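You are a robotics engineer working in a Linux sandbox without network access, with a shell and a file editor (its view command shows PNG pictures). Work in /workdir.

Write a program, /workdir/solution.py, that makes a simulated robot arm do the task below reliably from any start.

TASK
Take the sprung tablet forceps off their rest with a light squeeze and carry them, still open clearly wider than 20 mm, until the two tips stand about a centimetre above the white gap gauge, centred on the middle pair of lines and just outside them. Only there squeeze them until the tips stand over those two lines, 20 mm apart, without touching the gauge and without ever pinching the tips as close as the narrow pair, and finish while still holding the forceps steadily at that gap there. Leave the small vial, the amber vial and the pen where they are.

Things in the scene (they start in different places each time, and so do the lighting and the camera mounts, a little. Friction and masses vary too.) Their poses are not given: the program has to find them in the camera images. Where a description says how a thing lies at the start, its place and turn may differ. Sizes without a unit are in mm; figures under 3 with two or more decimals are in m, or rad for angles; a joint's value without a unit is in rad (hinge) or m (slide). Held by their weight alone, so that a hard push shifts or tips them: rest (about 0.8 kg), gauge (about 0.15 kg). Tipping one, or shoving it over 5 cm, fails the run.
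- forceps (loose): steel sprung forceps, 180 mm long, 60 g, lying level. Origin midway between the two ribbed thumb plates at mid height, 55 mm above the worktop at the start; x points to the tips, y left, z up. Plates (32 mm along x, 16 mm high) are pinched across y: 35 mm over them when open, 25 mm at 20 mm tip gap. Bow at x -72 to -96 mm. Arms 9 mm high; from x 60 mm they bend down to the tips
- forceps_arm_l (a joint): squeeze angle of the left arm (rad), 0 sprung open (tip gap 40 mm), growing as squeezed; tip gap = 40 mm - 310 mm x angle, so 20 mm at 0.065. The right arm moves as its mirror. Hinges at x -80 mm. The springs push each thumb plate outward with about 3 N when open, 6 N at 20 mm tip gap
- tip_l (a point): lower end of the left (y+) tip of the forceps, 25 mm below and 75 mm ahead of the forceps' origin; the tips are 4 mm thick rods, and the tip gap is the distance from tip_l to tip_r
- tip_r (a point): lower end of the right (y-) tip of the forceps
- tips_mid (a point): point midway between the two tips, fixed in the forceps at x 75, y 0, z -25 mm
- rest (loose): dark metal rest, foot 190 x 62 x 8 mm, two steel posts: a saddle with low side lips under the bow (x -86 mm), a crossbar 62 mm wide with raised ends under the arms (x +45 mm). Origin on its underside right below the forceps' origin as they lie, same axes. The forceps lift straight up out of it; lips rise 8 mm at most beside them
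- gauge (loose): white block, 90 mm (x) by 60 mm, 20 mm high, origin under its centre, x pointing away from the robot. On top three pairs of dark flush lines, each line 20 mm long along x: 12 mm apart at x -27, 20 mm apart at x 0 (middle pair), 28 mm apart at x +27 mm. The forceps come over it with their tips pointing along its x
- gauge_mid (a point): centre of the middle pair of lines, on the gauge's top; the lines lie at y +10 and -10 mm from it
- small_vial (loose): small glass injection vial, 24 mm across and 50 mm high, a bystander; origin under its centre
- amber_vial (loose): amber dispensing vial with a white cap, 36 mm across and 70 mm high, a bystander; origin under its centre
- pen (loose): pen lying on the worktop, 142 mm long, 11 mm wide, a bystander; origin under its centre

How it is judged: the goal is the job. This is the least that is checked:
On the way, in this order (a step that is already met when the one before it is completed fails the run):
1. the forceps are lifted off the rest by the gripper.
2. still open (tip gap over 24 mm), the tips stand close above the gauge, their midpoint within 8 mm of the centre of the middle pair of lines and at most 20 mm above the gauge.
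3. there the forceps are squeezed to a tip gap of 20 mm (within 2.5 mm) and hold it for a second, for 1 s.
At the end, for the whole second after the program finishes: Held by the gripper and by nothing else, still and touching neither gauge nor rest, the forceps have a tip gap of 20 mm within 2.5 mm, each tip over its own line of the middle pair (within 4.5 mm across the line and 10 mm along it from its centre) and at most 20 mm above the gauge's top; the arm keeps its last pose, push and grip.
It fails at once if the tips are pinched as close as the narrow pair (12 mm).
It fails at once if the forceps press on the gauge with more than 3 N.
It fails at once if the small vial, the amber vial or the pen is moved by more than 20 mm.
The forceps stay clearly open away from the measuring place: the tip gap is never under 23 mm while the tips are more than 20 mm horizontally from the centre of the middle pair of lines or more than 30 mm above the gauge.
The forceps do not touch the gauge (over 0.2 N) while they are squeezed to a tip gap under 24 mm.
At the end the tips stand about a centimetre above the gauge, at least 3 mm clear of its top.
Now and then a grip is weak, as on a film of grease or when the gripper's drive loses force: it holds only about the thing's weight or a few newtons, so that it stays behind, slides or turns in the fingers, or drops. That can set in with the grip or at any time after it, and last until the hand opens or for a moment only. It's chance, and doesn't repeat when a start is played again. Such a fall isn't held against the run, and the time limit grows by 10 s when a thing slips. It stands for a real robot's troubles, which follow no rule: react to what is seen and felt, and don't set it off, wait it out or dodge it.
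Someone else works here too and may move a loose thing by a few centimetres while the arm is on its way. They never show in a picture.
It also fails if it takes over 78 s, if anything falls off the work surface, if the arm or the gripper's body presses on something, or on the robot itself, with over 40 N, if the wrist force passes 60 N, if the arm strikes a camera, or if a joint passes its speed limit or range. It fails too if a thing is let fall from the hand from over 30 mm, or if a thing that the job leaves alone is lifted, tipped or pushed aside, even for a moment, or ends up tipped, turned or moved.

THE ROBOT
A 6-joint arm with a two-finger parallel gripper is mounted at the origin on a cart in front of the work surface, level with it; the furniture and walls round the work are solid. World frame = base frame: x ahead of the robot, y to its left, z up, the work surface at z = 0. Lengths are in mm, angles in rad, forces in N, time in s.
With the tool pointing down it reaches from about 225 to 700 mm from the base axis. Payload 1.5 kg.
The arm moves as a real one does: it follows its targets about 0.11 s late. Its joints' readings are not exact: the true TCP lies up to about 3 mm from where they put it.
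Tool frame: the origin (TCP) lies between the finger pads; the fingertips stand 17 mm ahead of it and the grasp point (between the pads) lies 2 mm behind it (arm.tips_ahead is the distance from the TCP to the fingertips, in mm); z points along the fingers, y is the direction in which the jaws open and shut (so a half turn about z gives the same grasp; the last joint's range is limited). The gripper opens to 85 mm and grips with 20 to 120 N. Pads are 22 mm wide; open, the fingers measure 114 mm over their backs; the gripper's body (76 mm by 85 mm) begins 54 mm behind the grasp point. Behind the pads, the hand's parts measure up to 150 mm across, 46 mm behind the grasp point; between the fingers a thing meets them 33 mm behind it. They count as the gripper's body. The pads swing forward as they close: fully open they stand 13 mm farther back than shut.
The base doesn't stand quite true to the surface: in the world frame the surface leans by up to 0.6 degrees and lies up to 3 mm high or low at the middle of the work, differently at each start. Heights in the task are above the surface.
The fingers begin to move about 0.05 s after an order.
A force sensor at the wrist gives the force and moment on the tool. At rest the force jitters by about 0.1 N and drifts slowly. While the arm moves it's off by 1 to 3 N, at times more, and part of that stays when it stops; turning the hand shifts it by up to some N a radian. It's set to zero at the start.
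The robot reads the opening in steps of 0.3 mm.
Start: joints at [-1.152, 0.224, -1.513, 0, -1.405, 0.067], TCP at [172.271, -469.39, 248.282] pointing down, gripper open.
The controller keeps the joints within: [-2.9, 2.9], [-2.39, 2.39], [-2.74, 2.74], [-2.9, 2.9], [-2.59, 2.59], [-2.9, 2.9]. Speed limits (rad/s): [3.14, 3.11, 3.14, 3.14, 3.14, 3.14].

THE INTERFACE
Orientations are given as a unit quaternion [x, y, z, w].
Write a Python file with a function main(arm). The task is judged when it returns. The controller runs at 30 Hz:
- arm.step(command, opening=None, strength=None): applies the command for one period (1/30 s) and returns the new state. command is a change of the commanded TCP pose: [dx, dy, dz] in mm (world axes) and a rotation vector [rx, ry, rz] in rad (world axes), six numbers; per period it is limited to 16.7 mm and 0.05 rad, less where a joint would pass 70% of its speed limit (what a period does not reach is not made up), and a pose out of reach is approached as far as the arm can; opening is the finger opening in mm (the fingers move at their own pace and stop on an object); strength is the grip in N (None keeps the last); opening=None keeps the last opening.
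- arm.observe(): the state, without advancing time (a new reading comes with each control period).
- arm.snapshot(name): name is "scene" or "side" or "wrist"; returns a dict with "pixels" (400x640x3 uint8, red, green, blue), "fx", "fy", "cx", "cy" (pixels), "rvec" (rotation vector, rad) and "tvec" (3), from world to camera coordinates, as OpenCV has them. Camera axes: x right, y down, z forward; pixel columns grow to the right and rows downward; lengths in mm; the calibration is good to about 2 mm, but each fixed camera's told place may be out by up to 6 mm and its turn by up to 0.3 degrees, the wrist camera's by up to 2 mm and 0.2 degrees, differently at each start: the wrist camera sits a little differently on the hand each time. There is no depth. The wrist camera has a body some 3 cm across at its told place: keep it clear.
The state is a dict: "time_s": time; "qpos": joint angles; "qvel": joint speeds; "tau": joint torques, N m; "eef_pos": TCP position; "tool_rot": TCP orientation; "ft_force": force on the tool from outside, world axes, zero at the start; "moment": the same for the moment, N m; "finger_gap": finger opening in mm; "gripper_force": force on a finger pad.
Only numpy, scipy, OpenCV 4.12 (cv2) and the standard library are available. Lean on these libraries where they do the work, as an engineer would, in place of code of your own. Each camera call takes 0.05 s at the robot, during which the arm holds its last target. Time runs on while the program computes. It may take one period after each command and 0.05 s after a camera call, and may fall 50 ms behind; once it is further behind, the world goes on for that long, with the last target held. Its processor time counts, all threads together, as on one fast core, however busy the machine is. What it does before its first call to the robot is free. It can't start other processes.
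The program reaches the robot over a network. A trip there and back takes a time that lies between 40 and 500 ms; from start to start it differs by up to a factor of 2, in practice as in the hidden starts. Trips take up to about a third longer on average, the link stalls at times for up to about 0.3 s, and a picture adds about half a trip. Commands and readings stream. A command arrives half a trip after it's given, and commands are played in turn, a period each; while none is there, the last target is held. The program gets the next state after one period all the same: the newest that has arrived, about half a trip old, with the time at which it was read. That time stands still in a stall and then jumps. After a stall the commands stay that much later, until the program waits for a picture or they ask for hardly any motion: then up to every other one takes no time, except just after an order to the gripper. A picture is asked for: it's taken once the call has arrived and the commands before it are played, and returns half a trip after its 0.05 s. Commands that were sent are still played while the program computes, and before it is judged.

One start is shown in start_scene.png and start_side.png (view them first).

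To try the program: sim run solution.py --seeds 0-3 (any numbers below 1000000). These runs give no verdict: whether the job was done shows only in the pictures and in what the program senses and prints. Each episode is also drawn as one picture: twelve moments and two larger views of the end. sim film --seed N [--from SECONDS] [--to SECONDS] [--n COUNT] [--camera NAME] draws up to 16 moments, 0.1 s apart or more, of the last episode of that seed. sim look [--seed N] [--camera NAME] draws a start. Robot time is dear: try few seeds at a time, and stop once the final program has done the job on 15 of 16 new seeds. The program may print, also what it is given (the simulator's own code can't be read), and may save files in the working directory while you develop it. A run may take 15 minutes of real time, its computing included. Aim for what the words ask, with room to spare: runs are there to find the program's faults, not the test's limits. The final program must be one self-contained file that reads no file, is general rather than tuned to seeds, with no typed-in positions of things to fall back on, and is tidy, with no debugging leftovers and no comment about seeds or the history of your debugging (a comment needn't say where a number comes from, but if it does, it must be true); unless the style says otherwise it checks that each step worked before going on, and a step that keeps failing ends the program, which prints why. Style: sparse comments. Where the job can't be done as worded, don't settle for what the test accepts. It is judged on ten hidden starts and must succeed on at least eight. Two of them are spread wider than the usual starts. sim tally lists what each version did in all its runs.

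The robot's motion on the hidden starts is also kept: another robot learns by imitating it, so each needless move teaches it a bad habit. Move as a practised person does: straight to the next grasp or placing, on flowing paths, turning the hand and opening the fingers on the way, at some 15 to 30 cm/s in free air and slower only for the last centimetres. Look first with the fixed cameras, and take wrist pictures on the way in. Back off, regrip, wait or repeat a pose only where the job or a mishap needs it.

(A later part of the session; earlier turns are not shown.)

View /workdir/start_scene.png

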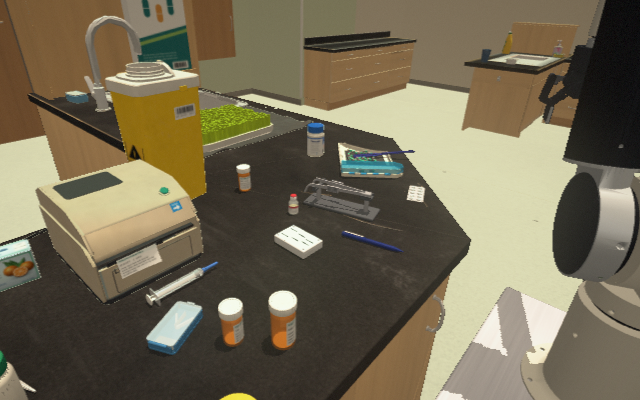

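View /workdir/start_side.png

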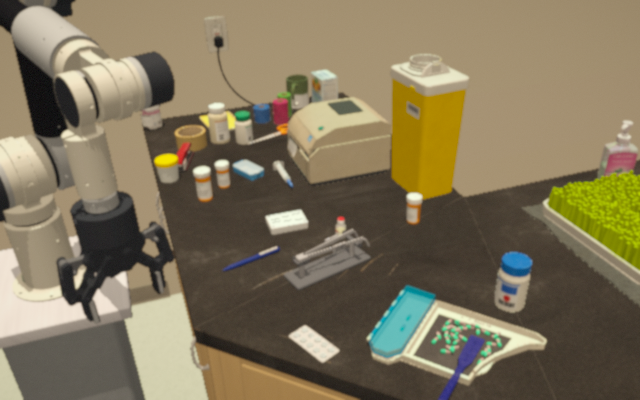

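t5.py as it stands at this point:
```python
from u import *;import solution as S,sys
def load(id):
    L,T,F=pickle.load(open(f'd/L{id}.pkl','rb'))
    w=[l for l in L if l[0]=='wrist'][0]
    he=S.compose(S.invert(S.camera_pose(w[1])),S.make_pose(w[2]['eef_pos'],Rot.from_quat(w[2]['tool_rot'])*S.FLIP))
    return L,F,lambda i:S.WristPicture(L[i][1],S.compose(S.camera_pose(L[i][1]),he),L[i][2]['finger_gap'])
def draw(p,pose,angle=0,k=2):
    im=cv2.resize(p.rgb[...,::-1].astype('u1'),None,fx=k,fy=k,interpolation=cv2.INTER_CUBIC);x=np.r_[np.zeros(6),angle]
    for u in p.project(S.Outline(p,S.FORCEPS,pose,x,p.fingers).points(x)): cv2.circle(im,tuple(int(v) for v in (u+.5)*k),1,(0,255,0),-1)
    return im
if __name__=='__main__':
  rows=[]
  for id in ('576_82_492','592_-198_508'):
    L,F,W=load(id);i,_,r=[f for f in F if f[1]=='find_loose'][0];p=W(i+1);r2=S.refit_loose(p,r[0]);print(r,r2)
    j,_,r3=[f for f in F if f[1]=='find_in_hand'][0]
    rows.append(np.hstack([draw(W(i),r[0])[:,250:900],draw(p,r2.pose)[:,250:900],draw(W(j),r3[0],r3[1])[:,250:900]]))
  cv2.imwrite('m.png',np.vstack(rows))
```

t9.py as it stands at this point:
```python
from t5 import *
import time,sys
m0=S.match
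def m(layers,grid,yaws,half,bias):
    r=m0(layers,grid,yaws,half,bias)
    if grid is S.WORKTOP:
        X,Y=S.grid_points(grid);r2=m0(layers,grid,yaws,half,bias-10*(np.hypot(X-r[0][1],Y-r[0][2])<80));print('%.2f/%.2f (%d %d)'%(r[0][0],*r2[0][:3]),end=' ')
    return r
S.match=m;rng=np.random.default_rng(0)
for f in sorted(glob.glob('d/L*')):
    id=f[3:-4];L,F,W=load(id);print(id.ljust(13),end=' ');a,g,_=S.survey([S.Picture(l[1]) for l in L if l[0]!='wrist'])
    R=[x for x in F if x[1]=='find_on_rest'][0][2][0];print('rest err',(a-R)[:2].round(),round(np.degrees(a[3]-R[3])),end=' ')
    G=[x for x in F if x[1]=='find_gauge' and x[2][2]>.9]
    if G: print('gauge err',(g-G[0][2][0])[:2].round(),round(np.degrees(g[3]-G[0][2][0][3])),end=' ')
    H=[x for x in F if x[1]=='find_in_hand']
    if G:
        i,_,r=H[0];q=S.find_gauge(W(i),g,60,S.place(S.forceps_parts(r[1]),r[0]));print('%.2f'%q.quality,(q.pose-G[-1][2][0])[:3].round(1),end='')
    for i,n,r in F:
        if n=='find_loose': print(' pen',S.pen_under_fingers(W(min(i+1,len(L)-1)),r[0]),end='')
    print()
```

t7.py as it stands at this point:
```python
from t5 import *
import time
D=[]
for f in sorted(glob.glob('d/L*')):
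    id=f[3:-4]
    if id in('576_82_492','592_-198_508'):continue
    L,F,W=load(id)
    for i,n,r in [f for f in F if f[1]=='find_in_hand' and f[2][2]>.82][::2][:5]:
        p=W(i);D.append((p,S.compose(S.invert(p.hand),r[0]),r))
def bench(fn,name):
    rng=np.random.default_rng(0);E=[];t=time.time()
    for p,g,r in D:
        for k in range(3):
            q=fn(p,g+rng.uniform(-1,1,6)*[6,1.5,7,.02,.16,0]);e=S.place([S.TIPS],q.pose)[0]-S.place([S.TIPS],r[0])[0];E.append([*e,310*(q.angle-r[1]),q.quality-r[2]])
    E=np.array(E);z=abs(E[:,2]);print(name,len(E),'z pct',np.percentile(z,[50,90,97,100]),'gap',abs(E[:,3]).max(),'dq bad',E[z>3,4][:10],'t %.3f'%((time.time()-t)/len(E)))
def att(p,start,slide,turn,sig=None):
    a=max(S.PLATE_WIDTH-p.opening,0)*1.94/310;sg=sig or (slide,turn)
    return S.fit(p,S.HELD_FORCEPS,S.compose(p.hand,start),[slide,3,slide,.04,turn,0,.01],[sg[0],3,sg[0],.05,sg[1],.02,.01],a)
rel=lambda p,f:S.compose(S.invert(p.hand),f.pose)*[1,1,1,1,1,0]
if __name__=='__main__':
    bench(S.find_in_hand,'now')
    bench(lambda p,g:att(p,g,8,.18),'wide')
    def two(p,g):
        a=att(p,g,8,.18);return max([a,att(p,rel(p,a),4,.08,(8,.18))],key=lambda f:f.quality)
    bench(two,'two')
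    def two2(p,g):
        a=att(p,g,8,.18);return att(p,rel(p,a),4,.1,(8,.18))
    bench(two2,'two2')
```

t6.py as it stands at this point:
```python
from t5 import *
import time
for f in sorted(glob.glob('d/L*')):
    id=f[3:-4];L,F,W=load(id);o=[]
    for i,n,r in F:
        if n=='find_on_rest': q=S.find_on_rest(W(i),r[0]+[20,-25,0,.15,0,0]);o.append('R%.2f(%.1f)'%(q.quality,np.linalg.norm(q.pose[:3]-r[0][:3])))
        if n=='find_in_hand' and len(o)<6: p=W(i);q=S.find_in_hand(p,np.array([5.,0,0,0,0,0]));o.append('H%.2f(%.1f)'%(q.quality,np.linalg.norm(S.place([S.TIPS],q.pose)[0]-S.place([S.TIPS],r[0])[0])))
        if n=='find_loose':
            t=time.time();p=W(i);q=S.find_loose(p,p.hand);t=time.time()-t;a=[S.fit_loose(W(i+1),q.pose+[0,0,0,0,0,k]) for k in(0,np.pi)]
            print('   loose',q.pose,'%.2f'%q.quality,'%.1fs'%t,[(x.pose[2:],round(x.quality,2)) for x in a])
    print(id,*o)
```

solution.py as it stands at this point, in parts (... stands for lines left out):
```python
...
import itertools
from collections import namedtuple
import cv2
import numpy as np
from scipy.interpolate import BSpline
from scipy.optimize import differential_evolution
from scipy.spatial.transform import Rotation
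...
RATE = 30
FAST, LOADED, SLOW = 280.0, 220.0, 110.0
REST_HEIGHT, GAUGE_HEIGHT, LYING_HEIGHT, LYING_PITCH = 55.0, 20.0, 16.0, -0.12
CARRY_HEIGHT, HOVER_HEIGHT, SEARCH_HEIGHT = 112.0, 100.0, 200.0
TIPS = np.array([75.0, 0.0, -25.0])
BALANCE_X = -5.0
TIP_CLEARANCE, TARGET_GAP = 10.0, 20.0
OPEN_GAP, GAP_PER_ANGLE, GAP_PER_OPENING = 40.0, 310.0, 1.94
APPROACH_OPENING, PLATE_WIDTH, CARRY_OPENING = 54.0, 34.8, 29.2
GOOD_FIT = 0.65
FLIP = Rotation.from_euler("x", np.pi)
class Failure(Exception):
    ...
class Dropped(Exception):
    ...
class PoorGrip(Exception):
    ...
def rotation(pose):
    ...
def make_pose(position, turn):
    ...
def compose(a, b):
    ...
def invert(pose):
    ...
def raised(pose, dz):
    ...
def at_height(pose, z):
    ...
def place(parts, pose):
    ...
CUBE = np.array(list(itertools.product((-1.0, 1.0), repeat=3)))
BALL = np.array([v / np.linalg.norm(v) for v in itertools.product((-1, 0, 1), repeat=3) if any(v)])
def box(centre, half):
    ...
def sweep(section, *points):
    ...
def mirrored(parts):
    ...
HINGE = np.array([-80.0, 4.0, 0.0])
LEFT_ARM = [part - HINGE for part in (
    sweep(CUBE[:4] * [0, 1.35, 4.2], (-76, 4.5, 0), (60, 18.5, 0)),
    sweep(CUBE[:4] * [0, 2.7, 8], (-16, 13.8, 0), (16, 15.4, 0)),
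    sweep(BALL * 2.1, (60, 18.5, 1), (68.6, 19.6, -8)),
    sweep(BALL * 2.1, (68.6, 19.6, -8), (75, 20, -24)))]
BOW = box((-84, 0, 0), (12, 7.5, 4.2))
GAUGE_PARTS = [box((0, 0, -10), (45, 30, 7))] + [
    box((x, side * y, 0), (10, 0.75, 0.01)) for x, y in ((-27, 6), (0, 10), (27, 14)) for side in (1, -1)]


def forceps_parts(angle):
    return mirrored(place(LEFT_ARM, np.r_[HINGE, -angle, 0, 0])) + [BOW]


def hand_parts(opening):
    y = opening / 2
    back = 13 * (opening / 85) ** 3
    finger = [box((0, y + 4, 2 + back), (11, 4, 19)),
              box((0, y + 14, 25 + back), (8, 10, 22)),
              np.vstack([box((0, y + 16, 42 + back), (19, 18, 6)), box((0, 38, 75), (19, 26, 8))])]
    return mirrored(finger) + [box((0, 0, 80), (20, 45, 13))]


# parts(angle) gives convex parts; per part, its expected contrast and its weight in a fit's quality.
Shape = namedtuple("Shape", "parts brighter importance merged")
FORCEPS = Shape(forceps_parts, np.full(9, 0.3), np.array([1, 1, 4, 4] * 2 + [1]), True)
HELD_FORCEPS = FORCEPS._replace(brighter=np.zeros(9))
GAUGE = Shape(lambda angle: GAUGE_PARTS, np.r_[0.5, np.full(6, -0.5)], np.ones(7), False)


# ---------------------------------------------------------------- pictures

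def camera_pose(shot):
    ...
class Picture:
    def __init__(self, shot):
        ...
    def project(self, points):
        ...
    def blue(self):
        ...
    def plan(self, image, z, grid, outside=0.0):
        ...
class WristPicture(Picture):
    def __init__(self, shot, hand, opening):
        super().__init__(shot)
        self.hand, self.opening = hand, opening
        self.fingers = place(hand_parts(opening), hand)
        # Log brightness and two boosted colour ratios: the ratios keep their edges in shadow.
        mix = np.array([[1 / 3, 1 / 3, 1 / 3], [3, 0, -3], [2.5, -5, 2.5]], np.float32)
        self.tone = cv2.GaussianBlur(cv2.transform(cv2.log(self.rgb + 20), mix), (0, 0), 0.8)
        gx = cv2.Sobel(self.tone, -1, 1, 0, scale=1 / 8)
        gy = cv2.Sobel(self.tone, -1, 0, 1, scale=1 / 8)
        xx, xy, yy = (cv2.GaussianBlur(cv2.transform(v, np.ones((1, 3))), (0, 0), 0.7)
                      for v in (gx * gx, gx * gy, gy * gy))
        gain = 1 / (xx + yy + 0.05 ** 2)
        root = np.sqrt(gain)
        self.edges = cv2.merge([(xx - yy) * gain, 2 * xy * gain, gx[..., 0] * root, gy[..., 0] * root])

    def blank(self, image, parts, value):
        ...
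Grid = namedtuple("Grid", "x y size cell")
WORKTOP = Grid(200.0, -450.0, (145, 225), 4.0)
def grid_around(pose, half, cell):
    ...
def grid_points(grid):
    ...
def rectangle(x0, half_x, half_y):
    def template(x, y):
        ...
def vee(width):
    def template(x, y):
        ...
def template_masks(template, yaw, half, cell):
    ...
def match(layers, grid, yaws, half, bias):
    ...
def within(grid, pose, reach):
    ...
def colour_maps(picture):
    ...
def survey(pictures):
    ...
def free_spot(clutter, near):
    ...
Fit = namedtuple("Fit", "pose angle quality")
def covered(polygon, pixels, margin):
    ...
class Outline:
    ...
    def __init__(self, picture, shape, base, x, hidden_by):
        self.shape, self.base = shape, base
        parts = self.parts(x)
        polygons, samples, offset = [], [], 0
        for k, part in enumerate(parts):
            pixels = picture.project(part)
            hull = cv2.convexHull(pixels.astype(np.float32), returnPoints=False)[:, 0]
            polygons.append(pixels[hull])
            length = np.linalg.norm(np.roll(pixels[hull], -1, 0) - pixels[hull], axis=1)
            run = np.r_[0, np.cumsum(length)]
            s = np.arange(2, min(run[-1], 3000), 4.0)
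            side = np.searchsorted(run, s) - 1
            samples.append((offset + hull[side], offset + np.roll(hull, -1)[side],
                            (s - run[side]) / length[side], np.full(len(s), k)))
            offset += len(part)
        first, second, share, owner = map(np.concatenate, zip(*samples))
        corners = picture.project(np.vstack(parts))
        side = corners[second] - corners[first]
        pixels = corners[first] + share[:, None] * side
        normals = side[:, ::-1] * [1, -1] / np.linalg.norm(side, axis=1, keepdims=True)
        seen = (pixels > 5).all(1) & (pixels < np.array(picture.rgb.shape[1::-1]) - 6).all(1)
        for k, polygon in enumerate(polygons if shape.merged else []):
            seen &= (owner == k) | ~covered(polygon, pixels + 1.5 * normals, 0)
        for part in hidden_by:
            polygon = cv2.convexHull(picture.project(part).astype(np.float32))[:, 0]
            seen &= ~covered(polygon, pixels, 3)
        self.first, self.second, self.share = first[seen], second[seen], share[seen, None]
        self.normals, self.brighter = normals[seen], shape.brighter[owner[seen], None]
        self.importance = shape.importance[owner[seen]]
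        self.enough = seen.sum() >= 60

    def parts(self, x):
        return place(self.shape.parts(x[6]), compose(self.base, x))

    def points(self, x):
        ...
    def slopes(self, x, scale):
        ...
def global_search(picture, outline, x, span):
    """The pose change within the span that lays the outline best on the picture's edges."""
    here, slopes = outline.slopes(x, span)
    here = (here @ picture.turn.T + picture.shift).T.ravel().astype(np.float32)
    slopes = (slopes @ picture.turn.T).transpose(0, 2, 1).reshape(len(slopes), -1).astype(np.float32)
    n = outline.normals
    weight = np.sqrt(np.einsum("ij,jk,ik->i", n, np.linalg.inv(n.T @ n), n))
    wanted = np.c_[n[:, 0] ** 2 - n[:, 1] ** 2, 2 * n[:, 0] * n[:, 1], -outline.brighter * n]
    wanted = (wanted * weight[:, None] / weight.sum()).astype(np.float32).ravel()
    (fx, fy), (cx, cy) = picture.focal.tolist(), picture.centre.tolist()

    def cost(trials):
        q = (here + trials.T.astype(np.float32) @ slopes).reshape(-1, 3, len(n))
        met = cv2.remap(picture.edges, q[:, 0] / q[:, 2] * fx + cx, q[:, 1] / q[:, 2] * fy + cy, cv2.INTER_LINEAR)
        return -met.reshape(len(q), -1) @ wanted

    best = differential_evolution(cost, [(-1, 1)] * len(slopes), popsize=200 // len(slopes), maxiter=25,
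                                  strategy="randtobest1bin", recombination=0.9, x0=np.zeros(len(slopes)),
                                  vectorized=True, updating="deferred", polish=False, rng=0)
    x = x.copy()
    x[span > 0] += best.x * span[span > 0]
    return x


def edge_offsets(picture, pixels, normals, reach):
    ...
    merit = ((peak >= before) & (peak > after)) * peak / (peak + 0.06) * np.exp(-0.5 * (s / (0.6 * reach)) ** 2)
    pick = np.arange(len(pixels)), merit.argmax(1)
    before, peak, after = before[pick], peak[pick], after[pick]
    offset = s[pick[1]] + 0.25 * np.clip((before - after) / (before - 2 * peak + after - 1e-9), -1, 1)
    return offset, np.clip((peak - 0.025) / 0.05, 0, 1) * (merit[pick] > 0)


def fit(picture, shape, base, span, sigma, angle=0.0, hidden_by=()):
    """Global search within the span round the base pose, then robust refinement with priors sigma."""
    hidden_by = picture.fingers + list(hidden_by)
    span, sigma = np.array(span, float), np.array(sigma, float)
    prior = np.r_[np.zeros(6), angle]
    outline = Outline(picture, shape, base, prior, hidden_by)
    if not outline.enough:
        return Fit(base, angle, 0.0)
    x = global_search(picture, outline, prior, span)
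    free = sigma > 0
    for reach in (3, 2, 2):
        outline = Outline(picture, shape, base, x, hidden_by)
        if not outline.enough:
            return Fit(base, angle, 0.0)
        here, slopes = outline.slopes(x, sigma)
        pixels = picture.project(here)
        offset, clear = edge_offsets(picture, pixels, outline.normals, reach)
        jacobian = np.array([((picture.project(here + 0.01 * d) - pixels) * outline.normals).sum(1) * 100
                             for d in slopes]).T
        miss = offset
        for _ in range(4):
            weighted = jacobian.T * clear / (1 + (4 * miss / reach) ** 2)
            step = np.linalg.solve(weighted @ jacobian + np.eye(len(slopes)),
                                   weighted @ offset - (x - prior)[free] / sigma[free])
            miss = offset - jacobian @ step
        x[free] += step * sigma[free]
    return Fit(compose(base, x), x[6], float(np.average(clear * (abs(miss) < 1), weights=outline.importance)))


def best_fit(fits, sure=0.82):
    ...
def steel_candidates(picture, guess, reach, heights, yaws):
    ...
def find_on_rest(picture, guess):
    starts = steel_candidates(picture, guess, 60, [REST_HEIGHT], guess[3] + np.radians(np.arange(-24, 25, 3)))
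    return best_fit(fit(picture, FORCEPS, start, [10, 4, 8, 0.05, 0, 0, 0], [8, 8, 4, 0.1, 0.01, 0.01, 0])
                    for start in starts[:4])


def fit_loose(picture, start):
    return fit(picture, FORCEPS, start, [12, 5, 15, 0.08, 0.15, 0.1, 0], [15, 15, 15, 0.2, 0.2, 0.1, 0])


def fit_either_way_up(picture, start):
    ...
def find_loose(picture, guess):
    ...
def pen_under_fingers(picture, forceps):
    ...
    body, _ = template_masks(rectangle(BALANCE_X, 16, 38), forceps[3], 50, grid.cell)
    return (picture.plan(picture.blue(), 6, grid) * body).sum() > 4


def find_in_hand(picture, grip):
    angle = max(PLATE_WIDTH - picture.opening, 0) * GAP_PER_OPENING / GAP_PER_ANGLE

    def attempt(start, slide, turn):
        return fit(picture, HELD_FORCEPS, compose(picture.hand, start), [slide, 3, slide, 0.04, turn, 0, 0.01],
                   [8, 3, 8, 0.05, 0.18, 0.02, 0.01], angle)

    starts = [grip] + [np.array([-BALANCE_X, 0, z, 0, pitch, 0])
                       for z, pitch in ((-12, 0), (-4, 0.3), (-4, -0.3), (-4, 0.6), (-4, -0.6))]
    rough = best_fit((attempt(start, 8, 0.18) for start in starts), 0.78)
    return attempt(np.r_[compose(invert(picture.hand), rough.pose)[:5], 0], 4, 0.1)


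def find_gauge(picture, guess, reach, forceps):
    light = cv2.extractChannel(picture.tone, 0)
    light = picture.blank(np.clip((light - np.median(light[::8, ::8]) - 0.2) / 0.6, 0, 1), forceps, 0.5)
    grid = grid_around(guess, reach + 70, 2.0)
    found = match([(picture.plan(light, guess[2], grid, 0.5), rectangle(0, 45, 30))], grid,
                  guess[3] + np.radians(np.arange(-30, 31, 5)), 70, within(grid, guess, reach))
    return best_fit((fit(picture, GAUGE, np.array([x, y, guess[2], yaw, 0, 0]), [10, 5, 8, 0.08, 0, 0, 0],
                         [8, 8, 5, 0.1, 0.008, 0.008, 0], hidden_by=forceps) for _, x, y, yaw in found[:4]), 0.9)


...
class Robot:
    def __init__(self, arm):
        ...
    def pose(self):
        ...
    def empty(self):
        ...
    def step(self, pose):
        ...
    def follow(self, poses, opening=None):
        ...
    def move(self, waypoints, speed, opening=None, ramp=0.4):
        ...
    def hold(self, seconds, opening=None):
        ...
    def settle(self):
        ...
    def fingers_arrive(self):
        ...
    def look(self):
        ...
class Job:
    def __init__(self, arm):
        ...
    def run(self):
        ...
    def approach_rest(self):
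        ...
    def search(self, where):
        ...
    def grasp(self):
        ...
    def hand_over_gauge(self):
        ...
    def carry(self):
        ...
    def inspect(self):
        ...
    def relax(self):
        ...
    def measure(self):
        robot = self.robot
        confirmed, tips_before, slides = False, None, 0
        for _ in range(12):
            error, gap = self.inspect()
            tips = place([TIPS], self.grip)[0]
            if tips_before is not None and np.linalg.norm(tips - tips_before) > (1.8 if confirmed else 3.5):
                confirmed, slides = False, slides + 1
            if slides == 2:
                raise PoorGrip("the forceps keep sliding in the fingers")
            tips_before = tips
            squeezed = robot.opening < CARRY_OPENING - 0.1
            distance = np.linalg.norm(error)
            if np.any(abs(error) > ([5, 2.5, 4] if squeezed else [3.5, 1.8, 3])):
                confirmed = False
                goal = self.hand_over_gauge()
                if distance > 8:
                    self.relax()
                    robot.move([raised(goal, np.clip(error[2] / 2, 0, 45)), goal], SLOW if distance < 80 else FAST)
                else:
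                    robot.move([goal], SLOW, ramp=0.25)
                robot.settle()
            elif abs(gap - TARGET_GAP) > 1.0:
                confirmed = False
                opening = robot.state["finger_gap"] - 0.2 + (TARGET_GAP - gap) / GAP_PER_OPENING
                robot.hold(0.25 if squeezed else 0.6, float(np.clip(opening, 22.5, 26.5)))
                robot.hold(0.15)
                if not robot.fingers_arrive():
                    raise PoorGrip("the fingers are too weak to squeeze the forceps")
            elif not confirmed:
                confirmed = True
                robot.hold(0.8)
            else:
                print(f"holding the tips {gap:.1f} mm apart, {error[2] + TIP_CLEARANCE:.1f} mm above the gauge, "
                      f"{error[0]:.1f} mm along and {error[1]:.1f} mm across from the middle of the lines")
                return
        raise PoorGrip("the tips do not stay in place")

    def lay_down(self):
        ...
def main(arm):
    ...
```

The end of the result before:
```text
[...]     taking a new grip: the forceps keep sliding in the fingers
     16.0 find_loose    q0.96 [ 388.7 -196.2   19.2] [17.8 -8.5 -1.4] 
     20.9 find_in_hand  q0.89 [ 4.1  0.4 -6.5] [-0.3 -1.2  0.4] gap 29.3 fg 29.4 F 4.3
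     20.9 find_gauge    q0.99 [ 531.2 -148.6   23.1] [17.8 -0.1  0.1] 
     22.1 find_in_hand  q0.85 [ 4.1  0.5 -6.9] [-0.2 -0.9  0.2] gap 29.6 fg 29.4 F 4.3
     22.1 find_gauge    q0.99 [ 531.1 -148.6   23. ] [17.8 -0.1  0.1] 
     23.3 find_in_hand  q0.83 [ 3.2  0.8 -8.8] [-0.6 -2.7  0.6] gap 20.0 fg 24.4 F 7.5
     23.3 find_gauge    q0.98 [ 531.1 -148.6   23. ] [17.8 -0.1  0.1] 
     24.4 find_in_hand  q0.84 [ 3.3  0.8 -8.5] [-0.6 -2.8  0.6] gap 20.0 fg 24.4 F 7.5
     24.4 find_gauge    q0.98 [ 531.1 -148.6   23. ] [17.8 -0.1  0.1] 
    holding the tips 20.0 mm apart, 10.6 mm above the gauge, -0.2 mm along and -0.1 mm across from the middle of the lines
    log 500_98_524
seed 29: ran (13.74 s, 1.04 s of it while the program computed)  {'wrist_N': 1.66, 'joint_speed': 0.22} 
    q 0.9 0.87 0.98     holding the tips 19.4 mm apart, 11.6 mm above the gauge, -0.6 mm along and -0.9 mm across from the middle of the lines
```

```bash
cd /workdir; python3 -c "
from t5 import *
L,F,W=load('500_98_524');H=[f for f in F if f[1]=='find_in_hand']
i,_,r=H[2];p=W(i);g=S.compose(S.invert(W(H[1][0]).hand),H[1][2][0])
q=S.fit(p,S.HELD_FORCEPS,S.compose(p.hand,g),[1,.5,1,.01,.02,0,.01],[2,1,2,.02,.04,.02,.01],.065);print(S.compose(S.invert(p.hand),q.pose),q)
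raw=cv2.resize(p.rgb[...,::-1].astype('u1'),None,fx=4,fy=4,interpolation=cv2.INTER_CUBIC)
cv2.imwrite('m.png',np.hstack([a[250:,760:1360] for a in (raw,draw(p,r[0],r[1],4),draw(p,q.pose,q.angle,4))]))"
```

View /workdir/m.png

```text
[ 3.76  0.71 -0.7  -0.   -0.04  0.  ] Fit(pose=array([ 458.8 , -171.82,   55.19,    0.31,   -0.04,    0.  ]), angle=np.float64(0.06462188205353321), quality=0.7522299200014657)
```

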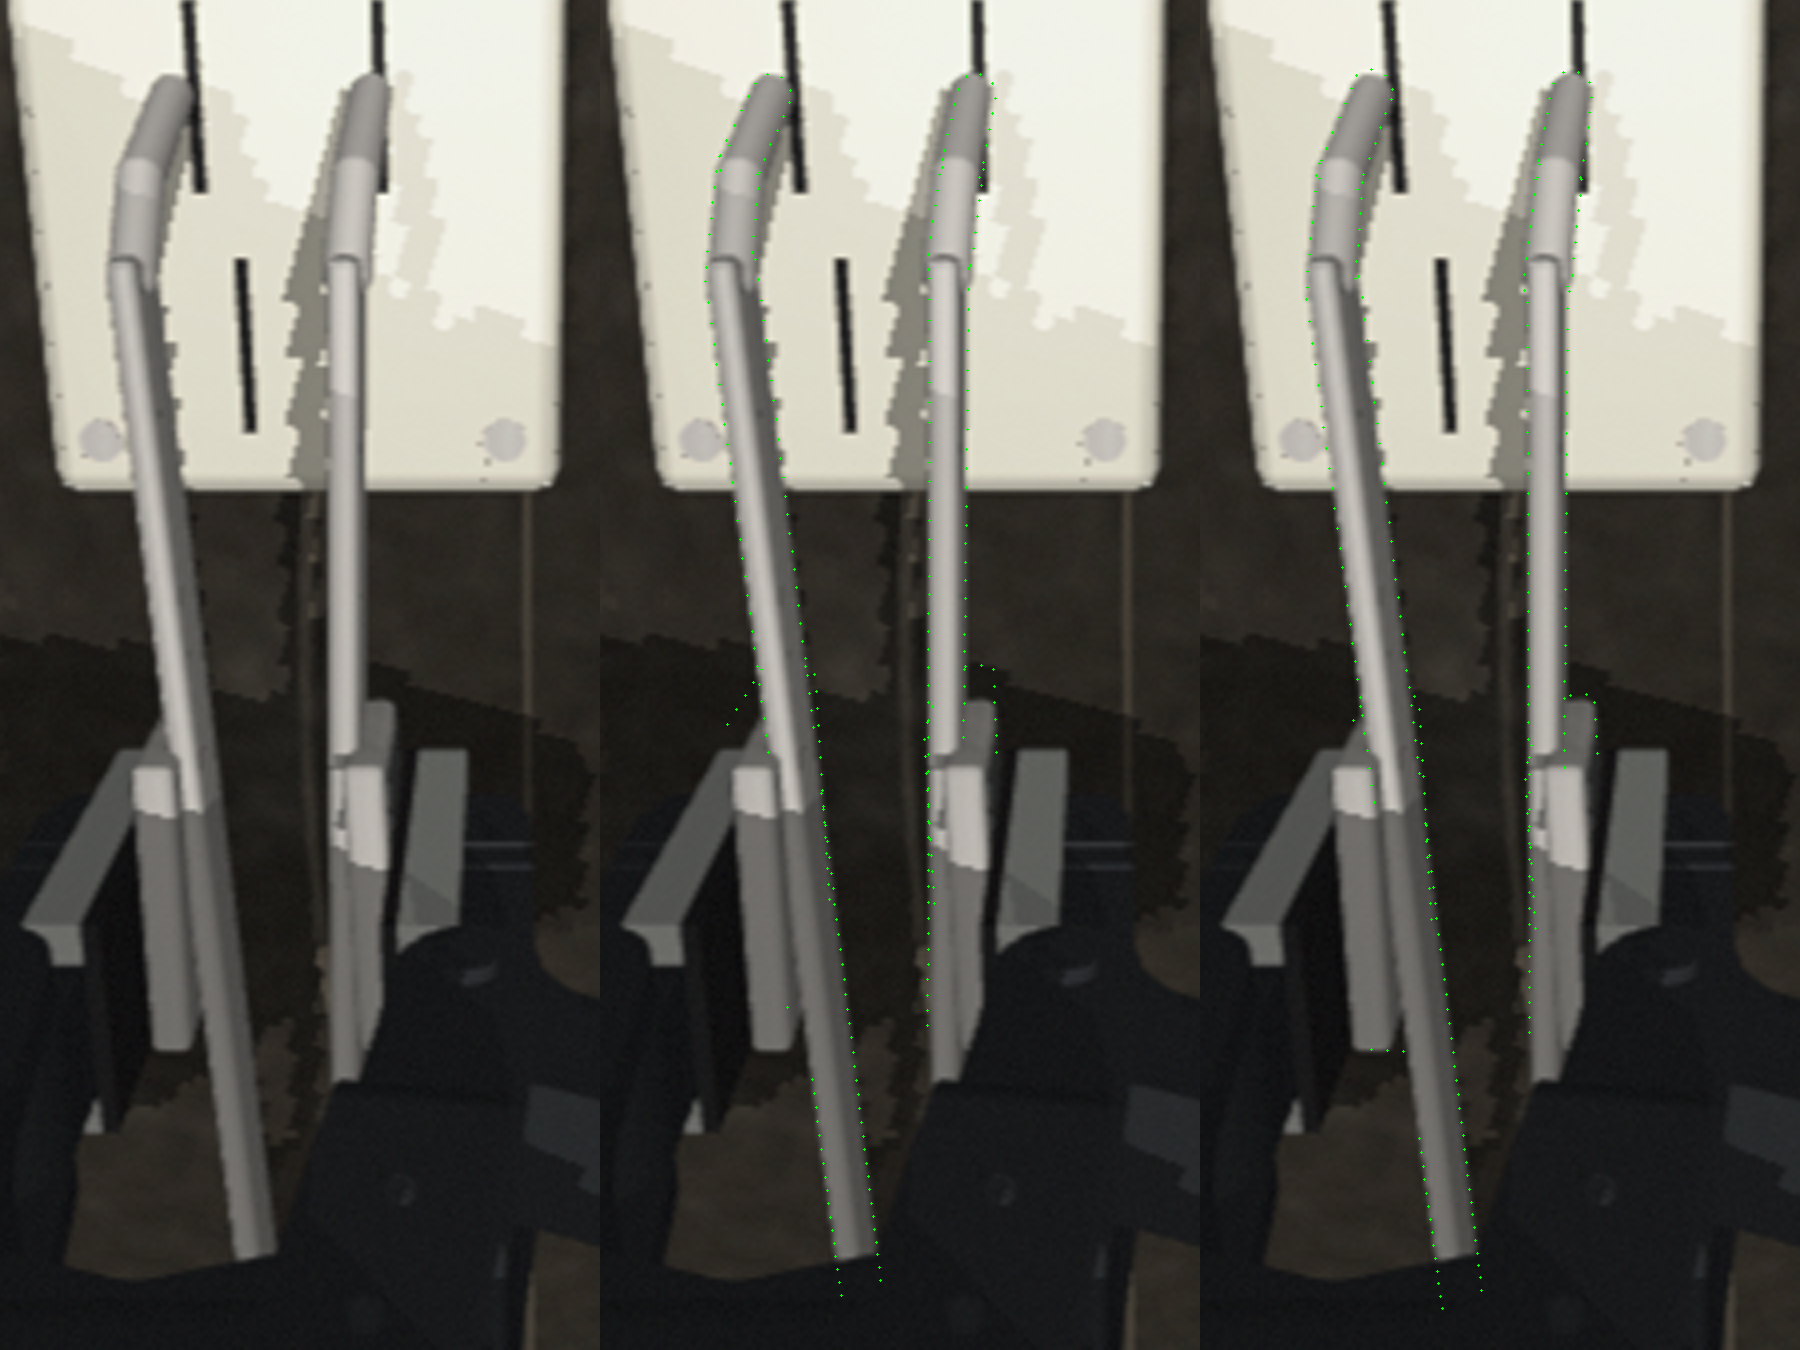

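```bash
cd /workdir; cp solution.py v1.py; python3 - <<'E'
s=open('solution.py').read()
def rep(a,b):
    global s
    assert s.count(a)==1,a
    s=s.replace(a,b)
a=s.index("def hand_parts");b=s.index("# parts(angle)")
s=s[:a]+'''def hand_parts(opening):
    """What the hand hides from its camera: the pads, and the links and palm behind them."""
    y = opening / 2
    back = 13 * (opening / 85) ** 3
    pad = box((0, y + 4, 2 + back), (11, 4, 19))
    links = [box((0, y + 14, 25 + back), (8, 10, 22)),
             np.vstack([box((0, y + 19, 37 + back), (19, 16, 4)), box((0, 36, 72), (19, 27, 8))])]
    return mirrored([pad]), mirrored(links) + [box((0, 0, 79), (20, 45, 14))]


'''+s[b:]
rep("        self.fingers = place(hand_parts(opening), hand)\n","        self.pads, self.links = (place(parts, hand) for parts in hand_parts(opening))\n        self.fingers = self.pads + self.links\n")
rep("angle=0.0, hidden_by=()):","hidden_by, angle=0.0):")
rep("    hidden_by = picture.fingers + list(hidden_by)\n","")
rep('''[8, 8, 4, 0.1, 0.01, 0.01, 0])
                    for start''','''[8, 8, 4, 0.1, 0.01, 0.01, 0],
                        picture.fingers) for start''')
rep("[15, 15, 15, 0.2, 0.2, 0.1, 0])","[15, 15, 15, 0.2, 0.2, 0.1, 0],\n               picture.fingers)")
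rep("hidden_by=forceps) for _, x, y, yaw in found[:4]), 0.9)","picture.fingers + forceps)\n                     for _, x, y, yaw in found[:4]), 0.9)")
rep('''        self.importance = shape.importance[owner[seen]]
        self.enough = seen.sum() >= 60
''','''        self.enough = seen.sum() >= 60
        # Edges that run in a rare direction count for more: only they fix the place lengthwise.
        n = self.normals
        self.rarity = np.sqrt(np.einsum("ij,jk,ik->i", n, np.linalg.pinv(n.T @ n), n))
        self.importance = shape.importance[owner[seen]] * self.rarity
''')
rep('''    weight = np.sqrt(np.einsum("ij,jk,ik->i", n, np.linalg.inv(n.T @ n), n))
''','')
rep("wanted * weight[:, None] / weight.sum()","wanted * outline.rarity[:, None] / outline.rarity.sum()")
rep("HELD_FORCEPS = FORCEPS._replace(brighter=np.zeros(9))","HELD_FORCEPS = Shape(forceps_parts, np.zeros(9), np.array([1, 2, 2, 2] * 2 + [1]), True)")
rep("np.array([1, 1, 4, 4] * 2 + [1])","np.array([1, 1, 3, 3] * 2 + [1])")
a=s.index("    def attempt(start, slide, turn):");b=s.index("def find_gauge")
s=s[:a]+'''    def attempt(start, slide, turn):
        return fit(picture, HELD_FORCEPS, compose(picture.hand, start), [slide, 2.5, slide, 0.04, turn, 0, 0.01],
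                   [2 * slide, 3, 2 * slide, 0.05, 2 * turn, 0.02, 0.005], picture.links, angle)

    steady = attempt(grip, 2, 0.04)
    starts = [grip] + [np.array([-BALANCE_X, 0, z, 0, pitch, 0])
                       for z, pitch in ((-12, 0), (-4, 0.3), (-4, -0.3), (-4, 0.6), (-4, -0.6))]
    rough = best_fit((attempt(start, 8, 0.18) for start in starts), 0.72)
    slipped = attempt(np.r_[compose(invert(picture.hand), rough.pose)[:5], 0], 4, 0.1)
    return slipped if slipped.quality > steady.quality + 0.04 else steady


'''+s[b:]
open('solution.py','w').write(s)
E
cat > t7.py <<'E'
from t5 import *
import time
D=[]
for f in sorted(glob.glob('d/L*')):
    id=f[3:-4]
    if id in('576_82_492','592_-198_508','456_-118_468','604_82_492'):continue
    L,F,W=load(id);H=[f for f in F if f[1]=='find_in_hand' and f[2][2]>.7]
    for k,(i,n,r) in enumerate(H[:12]):
        p=W(i);g=S.compose(S.invert(p.hand),r[0])
        if id=='500_98_524' and k==2: g=np.array([3.8,.6,-.4,0,-.035,0])
        D.append((p,g,id,k))
def bench(amp,n):
    rng=np.random.default_rng(0);E=[];t=time.time()
    for p,g,id,j in D:
        for k in range(n):
            q=S.find_in_hand(p,g+rng.uniform(-1,1,6)*amp);h=S.compose(S.invert(p.hand),q.pose);e=S.place([S.TIPS],h)[0]-S.place([S.TIPS],g)[0];E.append([*e,q.quality,40-310*q.angle-(40-1.94*(34.8-p.opening))])
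            if abs(e[2])>3: print('  ',id,j,e,round(q.quality,2))
    E=np.array(E);print(len(E),'z',np.percentile(E[:,2],[0,3,50,97,100]),'q',np.percentile(E[:,3],[0,3,50,100]),'gap',np.percentile(E[:,4],[0,3,50,97,100]),'t %.3f'%((time.time()-t)/len(E)))
bench(np.array([1,1.5,1.5,.01,.02,0]),1);bench(np.array([6,1.5,7,.02,.16,0]),2)
E
OPENBLAS_NUM_THREADS=1 python3 t7.py
```

```text
   560_-10_600 11 [-0.11 -0.48  3.36] 0.8
116 z [-1.56 -0.61  0.1   1.31  3.36] q [0.76 0.79 0.83 0.93] gap [-0.55 -0.47 -0.    0.59  0.75] t 0.123
   500_98_524 3 [-0.04  0.66 -4.3 ] 0.77
   552_-134_500 0 [-0.08  0.52 -3.2 ] 0.8
   560_-10_600 11 [-0.1  -0.69  4.74] 0.85
   560_-10_600 11 [ 0.12 -0.51  3.58] 0.79
232 z [-4.3  -1.09  0.1   1.52  4.74] q [0.76 0.78 0.83 0.91] gap [-0.74 -0.52 -0.01  0.59  1.41] t 0.144
```

```bash
cd /workdir; sed -i 's/robot.state\["finger_gap"\] - 0.2 + /robot.state["finger_gap"] + /' solution.py; sed -i "s/len(o)<6/len(o)<3/; s/a=\[S.fit_loose(W(i+1)/a=[S.fit_loose(W(min(i+1,len(L)-1))/" t6.py; OPENBLAS_NUM_THREADS=1 python3 t6.py; OPENBLAS_NUM_THREADS=1 python3 t9.py | cut -c1-14,48-; sed -n '/^# -* motion/,$p' solution.py
```

```text
456_-118_468 R0.72(0.1) H0.78(0.2) H0.78(0.2)
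456_-126_540 R0.83(0.2) H0.87(0.6) H0.88(0.5)
456_-210_584 R0.83(0.0) H0.79(0.3) H0.84(0.2)
   loose [ 521.58 -119.34   24.57    0.18   -0.11   -0.02] 0.89 0.5s [(array([21.24,  0.17, -0.13,  0.01]), 0.93), (array([21.88,  0.18, -0.13,  3.12]), 0.69)]
468_-226_636 R0.87(0.1) H0.86(0.3) H0.84(0.5)
   loose [ 478.82 -190.81   59.43   -0.04   -0.03    0.  ] 0.90 0.7s [(array([57.87, -0.04, -0.02,  0.01]), 0.87), (array([58.46, -0.04, -0.01, -3.12]), 0.7)]
476_-194_600 R0.92(0.0) H0.84(0.1) H0.82(0.1)
476_-222_672 R0.80(0.0) H0.81(0.2) H0.83(1.1)
   loose [ 388.65 -196.23   19.17    0.31   -0.15   -0.03] 0.93 0.5s [(array([18.57,  0.31, -0.13, -0.02]), 0.9), (array([18.19,  0.31, -0.14,  3.11]), 0.73)]
500_98_524 R0.90(0.1) H0.80(0.4) H0.81(0.3)
528_-282_620 R0.86(0.3) H0.86(0.9) H0.89(0.2)
   loose [ 536.53 -140.57   58.76   -0.04   -0.     -0.  ] 0.90 0.8s [(array([57.08, -0.04, -0.  , -0.  ]), 0.92), (array([57.68, -0.04,  0.01, -3.13]), 0.69)]
536_-142_596 R0.92(0.1) H0.85(0.6) H0.84(0.6)
536_110_544 R0.87(0.0) H0.80(1.2) H0.80(1.4)
552_-134_500 R0.82(0.0) H0.81(0.4) H0.84(0.1)
   loose [ 471.31 -103.7    21.04    0.03   -0.14   -0.01] 0.92 0.5s [(array([19.8 ,  0.03, -0.13, -0.03]), 0.83), (array([20.15,  0.03, -0.14,  3.1 ]), 0.7)]
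552_-190_456 R0.85(0.0) H0.83(0.2) H0.82(4.0)
   loose [ 423.08 -203.97   29.73    0.22   -0.24    0.03] 0.95 0.5s [(array([29.09,  0.23, -0.23,  0.02]), 0.9), (array([31.26,  0.23, -0.23, -3.12]), 0.72)]
552_78_500 R0.86(0.2) H0.83(0.1) H0.87(0.1)
556_66_584 R0.93(0.0) H0.80(1.2) H0.84(0.1)
560_-10_600 R0.92(0.1) H0.85(0.2) H0.84(0.3)
564_-10_496 R0.89(0.2) H0.86(0.1) H0.86(0.3)
564_2_568 R0.88(0.0) H0.85(0.2) H0.85(0.1)
568_-194_500 R0.93(0.2) H0.82(0.3) H0.82(0.1)
572_-258_520 R0.75(0.5) H0.85(0.2) H0.88(0.3)
576_70_404 R0.91(0.1) H0.84(0.1) H0.88(0.2)
   loose [498.95 -19.14   9.79   0.08  -0.02   3.14] 0.89 0.5s [(array([10.17,  0.09, -0.02,  3.13]), 0.93), (array([ 9.27,  0.09, -0.02, -0.03]), 0.76)]
576_82_492 R0.85(0.3) H0.66(1.2) H0.65(0.2)
580_-30_620 R0.88(0.2) H0.85(0.5) H0.86(0.7)
   loose [ 476.97 -155.49    2.47   -0.54    0.08   -0.2 ] 0.85 0.5s [(array([ 9.09, -0.52, -0.04, -0.01]), 0.59), (array([10.22, -0.52, -0.04,  3.13]), 0.83)]
   loose [ 380.25 -117.74   14.78    0.25   -0.06   -3.09] 0.84 0.5s [(array([11.67,  0.25, -0.04, -3.1 ]), 0.82), (array([11.26,  0.25, -0.05,  0.06]), 0.63)]
592_-198_508 R0.81(0.1) H0.68(0.1) H0.65(5.6)
596_-238_464 R0.84(0.0) H0.81(0.4) H0.84(0.1)
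   loose [ 563.21 -149.39   10.88   -0.11   -0.04   -3.08] 0.88 0.5s [(array([12.89, -0.1 , -0.06, -3.1 ]), 0.8), (array([11.99, -0.11, -0.06,  0.04]), 0.66)]
604_-30_572 R0.89(0.0)
604_82_492 R0.81(0.0) H0.82(0.4) H0.83(0.3)
   loose [573.44 137.55  19.53  -0.86  -0.14   0.05] 0.88 0.5s [(array([17.32, -0.86, -0.13,  0.03]), 0.8), (array([17.88, -0.86, -0.13, -3.08]), 0.62)]
608_-26_508 R0.81(0.3) H0.80(0.0) H0.88(0.1)
608_-26_552 R0.82(0.3) H0.78(0.2) H0.78(0.1)
   loose [ 400.27 -277.5    28.41   -0.26   -0.25    0.06] 0.65 1.1s [(array([23.8 , -0.26, -0.24, -0.  ]), 0.82), (array([24.2 , -0.26, -0.25,  3.1 ]), 0.67)]
612_-30_480 R0.82(0.1) H0.81(0.6) H0.82(0.3)
632_102_604 R0.82(0.1) H0.84(0.5) H0.85(0.6)
456_-118_468  2 314) rest err [-5. 12.] 9 gauge err [ 1. -1.] -2 0.99 [-0.1  0.1 -0.2]
456_-126_540  0 -218) rest err [1. 1.] 4 gauge err [-7.  0.] -8 0.98 [-0.1  0.1 -0.5]
456_-210_584  12 306) rest err [-1.  8.] 1 gauge err [ 13. -20.] 2 0.96 [0.  0.3 0. ]
468_-226_636  12 322) rest err [1. 2.] 4 gauge err [-20.   7.] 4 0.99 [-0.2 -0.2 -0.1] pen True
476_-194_600  44 -370) rest err [-6. -3.] 2 gauge err [-7.  2.] -2 0.99 [-0.1 -0.   0. ] pen False
476_-222_672  00 290) rest err [-0.  9.] 2 gauge err [ 28. -11.] 0 0.98 [-0.1  0.1  0. ]
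500_98_524     322) rest err [-4.  4.] -2 gauge err [-7.  3.] 0 0.99 [ 0.  -0.1  0.1] pen False
528_-282_620  04 322) rest err [-8.  2.] 0 gauge err [-14.   4.] 5 0.99 [ 0.1 -0.1  0.2]
536_-142_596  8 -378) rest err [-3. -3.] -4 gauge err [14. 29.] 2 0.97 [-0.3  0.  -0.1] pen False
536_110_544    -378) rest err [-2. -4.] 1 gauge err [ 0. -2.] 5 0.98 [-0.  -0.4  0.7]
552_-134_500  8 314) rest err [-3. -8.] 4 gauge err [31. 16.] -1 0.98 [-0.3  0.2 -0.1]
552_-190_456  44 -370) rest err [-4.  6.] 0 gauge err [-33.  -9.] -3 0.98 [-0.5 -0.1 -0.3] pen True
552_78_500     -358) rest err [-2. -0.] 1 gauge err [-4.  4.] -1 0.98 [-0.4  0.2 -0.3] pen False
556_66_584     -370) rest err [ 8. -1.] -1 gauge err [ 5. -0.] 7 0.97 [-0.1  0.2 -0.2]
560_-10_600   8 -370) rest err [ 1. -4.] -1 gauge err [-2. -4.] 1 0.96 [-0.1  0.3 -0.6]
564_-10_496   8 -378) rest err [-3. -7.] -1 gauge err [ 1. -8.] -2 0.98 [-0.2 -0.  -0.2]
564_2_568     8 -386) rest err [-6. -0.] 2 gauge err [-24. -17.] 0 0.99 [-0.1 -0.3  0.4]
568_-194_500  36 -346) rest err [-7.  3.] -2 gauge err [-9.  3.] -1 0.97 [-0.2 -0.1  0.1]
572_-258_520  52 -406) rest err [-2.  0.] 0 gauge err [-1.  6.] 1 1.00 [-0.1 -0.   0.1]
576_70_404     -358) rest err [-9.  0.] 1 gauge err [-3.  3.] -5 0.98 [-0.1  0.2  0.1]
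576_82_492     310) rest err [ 3. -9.] -2 gauge err [-1. -8.] 6 1.00 [-0.  -0.3  0.2] pen False
580_-30_620   4 314) rest err [ -6. -10.] -6 gauge err [-5. 14.] 8 0.96 [-0.2 -0.7  1.6]
592_-198_508  04 322) rest err [-10.   0.] -1 gauge err [10. 14.] 3 0.98 [-0.1  0.2 -0. ] pen False pen False
596_-238_464  52 -386) rest err [ -2. -12.] -1 gauge err [ 22. -26.] -1 0.96 [-0.2  0.2  0.1]
604_-30_572   0 -222) rest err [-1. -1.] -1  pen False
604_82_492     -374) rest err [-1. -5.] 3 gauge err [-4. -0.] -3 0.98 [-0.3  0.2  0.1]
608_-26_508   8 318) rest err [-6. -5.] -1  pen False
608_-26_552   8 318) rest err [-6. -5.] -1 gauge err [-6. -5.] 1 0.99 [-0.5 -0.3  0.5]
612_-30_480    322) rest err [-3.  1.] 0 gauge err [4. 3.] 3 0.97 [-0.6 -0.5  0.4] pen False
632_102_604    294) rest err [-0.  8.] -2 gauge err [-13.  18.] 0 0.99 [-0.5 -0.3  0.2]
# ---------------------------------------------------------------- motion

class Robot:
    def __init__(self, arm):
        self.arm = arm
        self.state = arm.observe()
        self.target = self.pose()
        self.opening = min(self.state["finger_gap"], 85.0)
        self.holding = False
        self.hand_in_camera = compose(invert(camera_pose(arm.snapshot("wrist"))), self.target)

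    def pose(self):
        return make_pose(self.state["eef_pos"], Rotation.from_quat(self.state["tool_rot"]) * FLIP)

    def empty(self):
        return self.state["gripper_force"] < 0.3 and self.state["finger_gap"] < PLATE_WIDTH - 2

    def step(self, pose):
        turn = (rotation(pose) * rotation(self.target).inv()).as_rotvec()
        self.state = self.arm.step(np.r_[pose[:3] - self.target[:3], turn], self.opening, 20.0)
        self.target = pose

    def follow(self, poses, opening=None):
        openings = np.linspace(self.opening, self.opening if opening is None else opening, len(poses) + 1)[1:]
        misses = 0
        for pose, self.opening in zip(poses, openings):
            velocity = pose - self.target
            self.step(pose)
            misses = misses + 1 if self.holding and self.empty() else 0
            if misses == 3:
                where = self.pose()
                for share in np.linspace(1, 0, 8)[1:]:
                    self.step(self.target + share * velocity)
                raise Dropped(where)

    def move(self, waypoints, speed, opening=None, ramp=0.4):
        """Go to the last waypoint on a smooth curve that rounds off the others."""
        points = np.array([self.target, *waypoints])
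        # Yaw is kept within half a turn of the arm's direction, the middle of the last joint's range.
        bearing = np.arctan2(points[1:, 1], points[1:, 0])
        points[1:, 3] = bearing + np.clip((points[1:, 3] - bearing + np.pi) % (2 * np.pi) - np.pi, -2.8, 2.8)
        degree = min(2, len(points) - 1)
        knots = np.r_[np.zeros(degree), np.linspace(0, 1, len(points) - degree + 1), np.ones(degree)]
        curve = BSpline(knots, points, degree)
        u = np.linspace(0, 1, 200)
        run = np.r_[0, np.cumsum(np.linalg.norm(np.diff(curve(u), axis=0) * [1, 1, 1, 240, 240, 240], axis=1) + 1e-9)]
        pace = np.convolve(np.ones(int(run[-1] / speed * RATE) + 1), np.hanning(int(ramp * RATE) + 2)[1:-1])
        self.follow(curve(np.interp(np.cumsum(pace) / pace.sum() * run[-1], run, u)), opening)

    def hold(self, seconds, opening=None):
        self.follow([self.target] * max(round(seconds * RATE), 1), opening)

    def settle(self):
        for _ in range(int(0.6 * RATE)):
            if np.linalg.norm(self.state["eef_pos"] - self.target[:3]) < 1.5:
                return
            self.hold(1 / RATE)

    def fingers_arrive(self):
        for _ in range(int(1.2 * RATE)):
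            if abs(self.state["finger_gap"] - self.opening) < 0.7:
                return True
            self.hold(1 / RATE)
        return False

    def look(self):
        shot = self.arm.snapshot("wrist")
        self.state = self.arm.observe()
        if self.holding and self.empty():
            raise Dropped(self.pose())
        return WristPicture(shot, compose(camera_pose(shot), self.hand_in_camera), self.state["finger_gap"])


# ---------------------------------------------------------------- the job

class Job:
    def __init__(self, arm):
        self.robot = Robot(arm)
        self.forceps, self.gauge, self.clutter = survey([Picture(arm.snapshot(name)) for name in ("scene", "side")])
        self.level = 0.0
        self.grasp_height = -2.0
        self.grip = np.zeros(6)

    def run(self):
        self.approach_rest()
        for _ in range(4):
            try:
                self.grasp()
                self.carry()
                return self.measure()
            except Dropped as drop:
                print("the forceps slipped out of the fingers")
                self.search(drop.args[0])
            except PoorGrip as reason:
                print(f"taking a new grip: {reason}")
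                self.search(self.lay_down())
        raise Failure("the grip failed four times")

    def approach_rest(self):
        robot = self.robot
        view = raised(self.forceps, 60)
        robot.move([raised(view + (robot.target - view) * 0.15, 40), view], FAST, APPROACH_OPENING)
        for _ in range(3):
            found = find_on_rest(robot.look(), self.forceps)
            if found.quality < GOOD_FIT:
                return self.search(self.forceps)
            shift = np.linalg.norm(found.pose[:2] - self.forceps[:2])
            self.forceps = np.r_[found.pose[:4], 0, 0]
            self.level = self.forceps[2] - REST_HEIGHT
            if shift < 15 or found.quality > 0.8:
                return
            robot.move([raised(self.forceps, 55)], FAST)

    def search(self, where):
        robot = self.robot
        robot.holding = False
        for height in (SEARCH_HEIGHT, SEARCH_HEIGHT + 70):
            view = np.r_[where[:2], height, where[3], 0, 0]
            robot.move([at_height(robot.target, max(robot.target[2], CARRY_HEIGHT)), view], FAST, APPROACH_OPENING)
            found = find_loose(robot.look(), where)
            if found.quality < GOOD_FIT - 0.1:
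                continue
            robot.move([np.r_[found.pose[:2], max(found.pose[2] + 65, 100), found.pose[3], 0, 0]], FAST)
            picture = robot.look()
            found = fit_either_way_up(picture, found.pose)
            if found.quality < GOOD_FIT:
                found = find_loose(picture, found.pose)
            if found.quality < GOOD_FIT:
                continue
            if np.abs(found.pose[4:]).max() > 0.6:
                raise Failure("the forceps lie overturned, and the hand cannot turn them over")
            self.forceps = np.r_[found.pose[:5], found.pose[5] if abs(found.pose[5]) > 0.1 else 0]
            # Low forceps are taken nearer the fingertips, which must clear the worktop and the pen.
            floor = 11 if pen_under_fingers(picture, self.forceps) else 5
            self.grasp_height = np.interp(self.forceps[2] - self.level - LYING_HEIGHT, [5, 20], [floor, -2])
            return
        raise Failure("the forceps are not to be seen lying where they can be gripped")

    def grasp(self):
        robot = self.robot
        height = self.grasp_height
        *above, grasp = (compose(self.forceps, np.array([BALANCE_X, 0, height + dz, 0, 0, 0])) for dz in (45, 25, 0))
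        robot.move(above + [grasp], SLOW, APPROACH_OPENING - 6)
        for _ in range(3):
            # The pads swing forward as they close; rising meanwhile keeps them from pressing down.
            robot.follow(np.linspace(grasp, raised(grasp, 2.5), 8), PLATE_WIDTH + 2)
            robot.follow(np.linspace(robot.target, raised(grasp, 6), 12), CARRY_OPENING)
            if robot.fingers_arrive():
                break
            print("the fingers did not close on the forceps, gripping again")
            robot.move([grasp], SLOW, APPROACH_OPENING)
            robot.fingers_arrive()
        else:
            raise Failure("the fingers do not close on the forceps")
        if robot.empty():
            raise Dropped(self.forceps)
        robot.holding = True
        self.grip = np.array([-BALANCE_X, 0, -height - 3, 0, 0, 0])

    def hand_over_gauge(self):
        """The hand pose that puts the tips over the middle lines, the forceps about level."""
        pitch = -self.grip[4] if abs(self.grip[4]) > 0.08 else 0.0
        hand = np.array([0, 0, 0, self.gauge[3] - self.grip[3], pitch, 0])
        hand[:3] = self.gauge[:3] + [0, 0, TIP_CLEARANCE] - place([TIPS], compose(hand, self.grip))[0]
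        return hand

    def carry(self):
        start, hover = self.robot.target, at_height(self.hand_over_gauge(), self.level + HOVER_HEIGHT)
        top = self.level + CARRY_HEIGHT
        self.robot.move([at_height(start, top - 32), at_height(start, top + 4),
                         at_height(hover + (start - hover) * 0.2, top), hover], LOADED)

    def inspect(self):
        """Update grip and gauge from the wrist; return the tips' error in the gauge's axes and their gap."""
        robot = self.robot
        for reach in (60, 150):
            picture = robot.look()
            held = find_in_hand(picture, self.grip)
            if held.quality < GOOD_FIT:
                raise PoorGrip("the forceps are not seen lying properly in the fingers")
            self.grip = compose(invert(picture.hand), held.pose)
            if abs(self.grip[4]) > 0.3 or abs(self.grip[0]) > 14 or self.grip[2] < -19:
                raise PoorGrip("the forceps slid in the fingers")
            gauge = find_gauge(picture, self.gauge, reach, place(forceps_parts(held.angle), held.pose))
            if gauge.quality >= GOOD_FIT - 0.1:
                self.gauge = np.r_[gauge.pose[:4], 0, 0]
                tips = place(place([TIPS], held.pose), invert(self.gauge))[0]
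                return tips - [0, 0, TIP_CLEARANCE], OPEN_GAP - GAP_PER_ANGLE * held.angle
            self.relax()
            robot.move([np.r_[robot.target[:2], SEARCH_HEIGHT, robot.target[3:]]], FAST)
        raise Failure("the gauge is not to be seen")

    def relax(self):
        if self.robot.opening < CARRY_OPENING - 0.1:
            self.robot.hold(0.3, CARRY_OPENING)
            self.robot.hold(0.15)

    def measure(self):
        robot = self.robot
        confirmed, tips_before, slides = False, None, 0
        for _ in range(12):
            error, gap = self.inspect()
            tips = place([TIPS], self.grip)[0]
            if tips_before is not None and np.linalg.norm(tips - tips_before) > (1.8 if confirmed else 3.5):
                confirmed, slides = False, slides + 1
            if slides == 2:
                raise PoorGrip("the forceps keep sliding in the fingers")
            tips_before = tips
            squeezed = robot.opening < CARRY_OPENING - 0.1
            distance = np.linalg.norm(error)
            if np.any(abs(error) > ([5, 2.5, 4] if squeezed else [3.5, 1.8, 3])):
                confirmed = False
                goal = self.hand_over_gauge()
                if distance > 8:
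                    self.relax()
                    robot.move([raised(goal, np.clip(error[2] / 2, 0, 45)), goal], SLOW if distance < 80 else FAST)
                else:
                    robot.move([goal], SLOW, ramp=0.25)
                robot.settle()
            elif abs(gap - TARGET_GAP) > 1.0:
                confirmed = False
                opening = robot.state["finger_gap"] + (TARGET_GAP - gap) / GAP_PER_OPENING
                robot.hold(0.25 if squeezed else 0.6, float(np.clip(opening, 22.5, 26.5)))
                robot.hold(0.15)
                if not robot.fingers_arrive():
                    raise PoorGrip("the fingers are too weak to squeeze the forceps")
            elif not confirmed:
                confirmed = True
                robot.hold(0.8)
            else:
                print(f"holding the tips {gap:.1f} mm apart, {error[2] + TIP_CLEARANCE:.1f} mm above the gauge, "
                      f"{error[0]:.1f} mm along and {error[1]:.1f} mm across from the middle of the lines")
                return
        raise PoorGrip("the tips do not stay in place")

    def lay_down(self):
        """Lay the forceps on bare worktop, let go of them and return where they lie."""
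        robot = self.robot
        spot = raised(free_spot(self.clutter, robot.target), self.level)
        hand = raised(spot, 12)
        hand[4] = np.clip(LYING_PITCH - self.grip[4], -0.35, 0.35)
        travel = CARRY_HEIGHT + 30
        try:
            self.relax()
            robot.move([at_height(robot.target, travel), at_height(hand, travel), raised(hand, 75)], LOADED)
            robot.move([hand], SLOW)
        except Dropped as drop:
            return drop.args[0]
        robot.holding = False
        robot.hold(0.4, APPROACH_OPENING)
        robot.fingers_arrive()
        return spot


def main(arm):
    try:
        Job(arm).run()
    except Failure as reason:
        print(f"stopped: {reason}")
```

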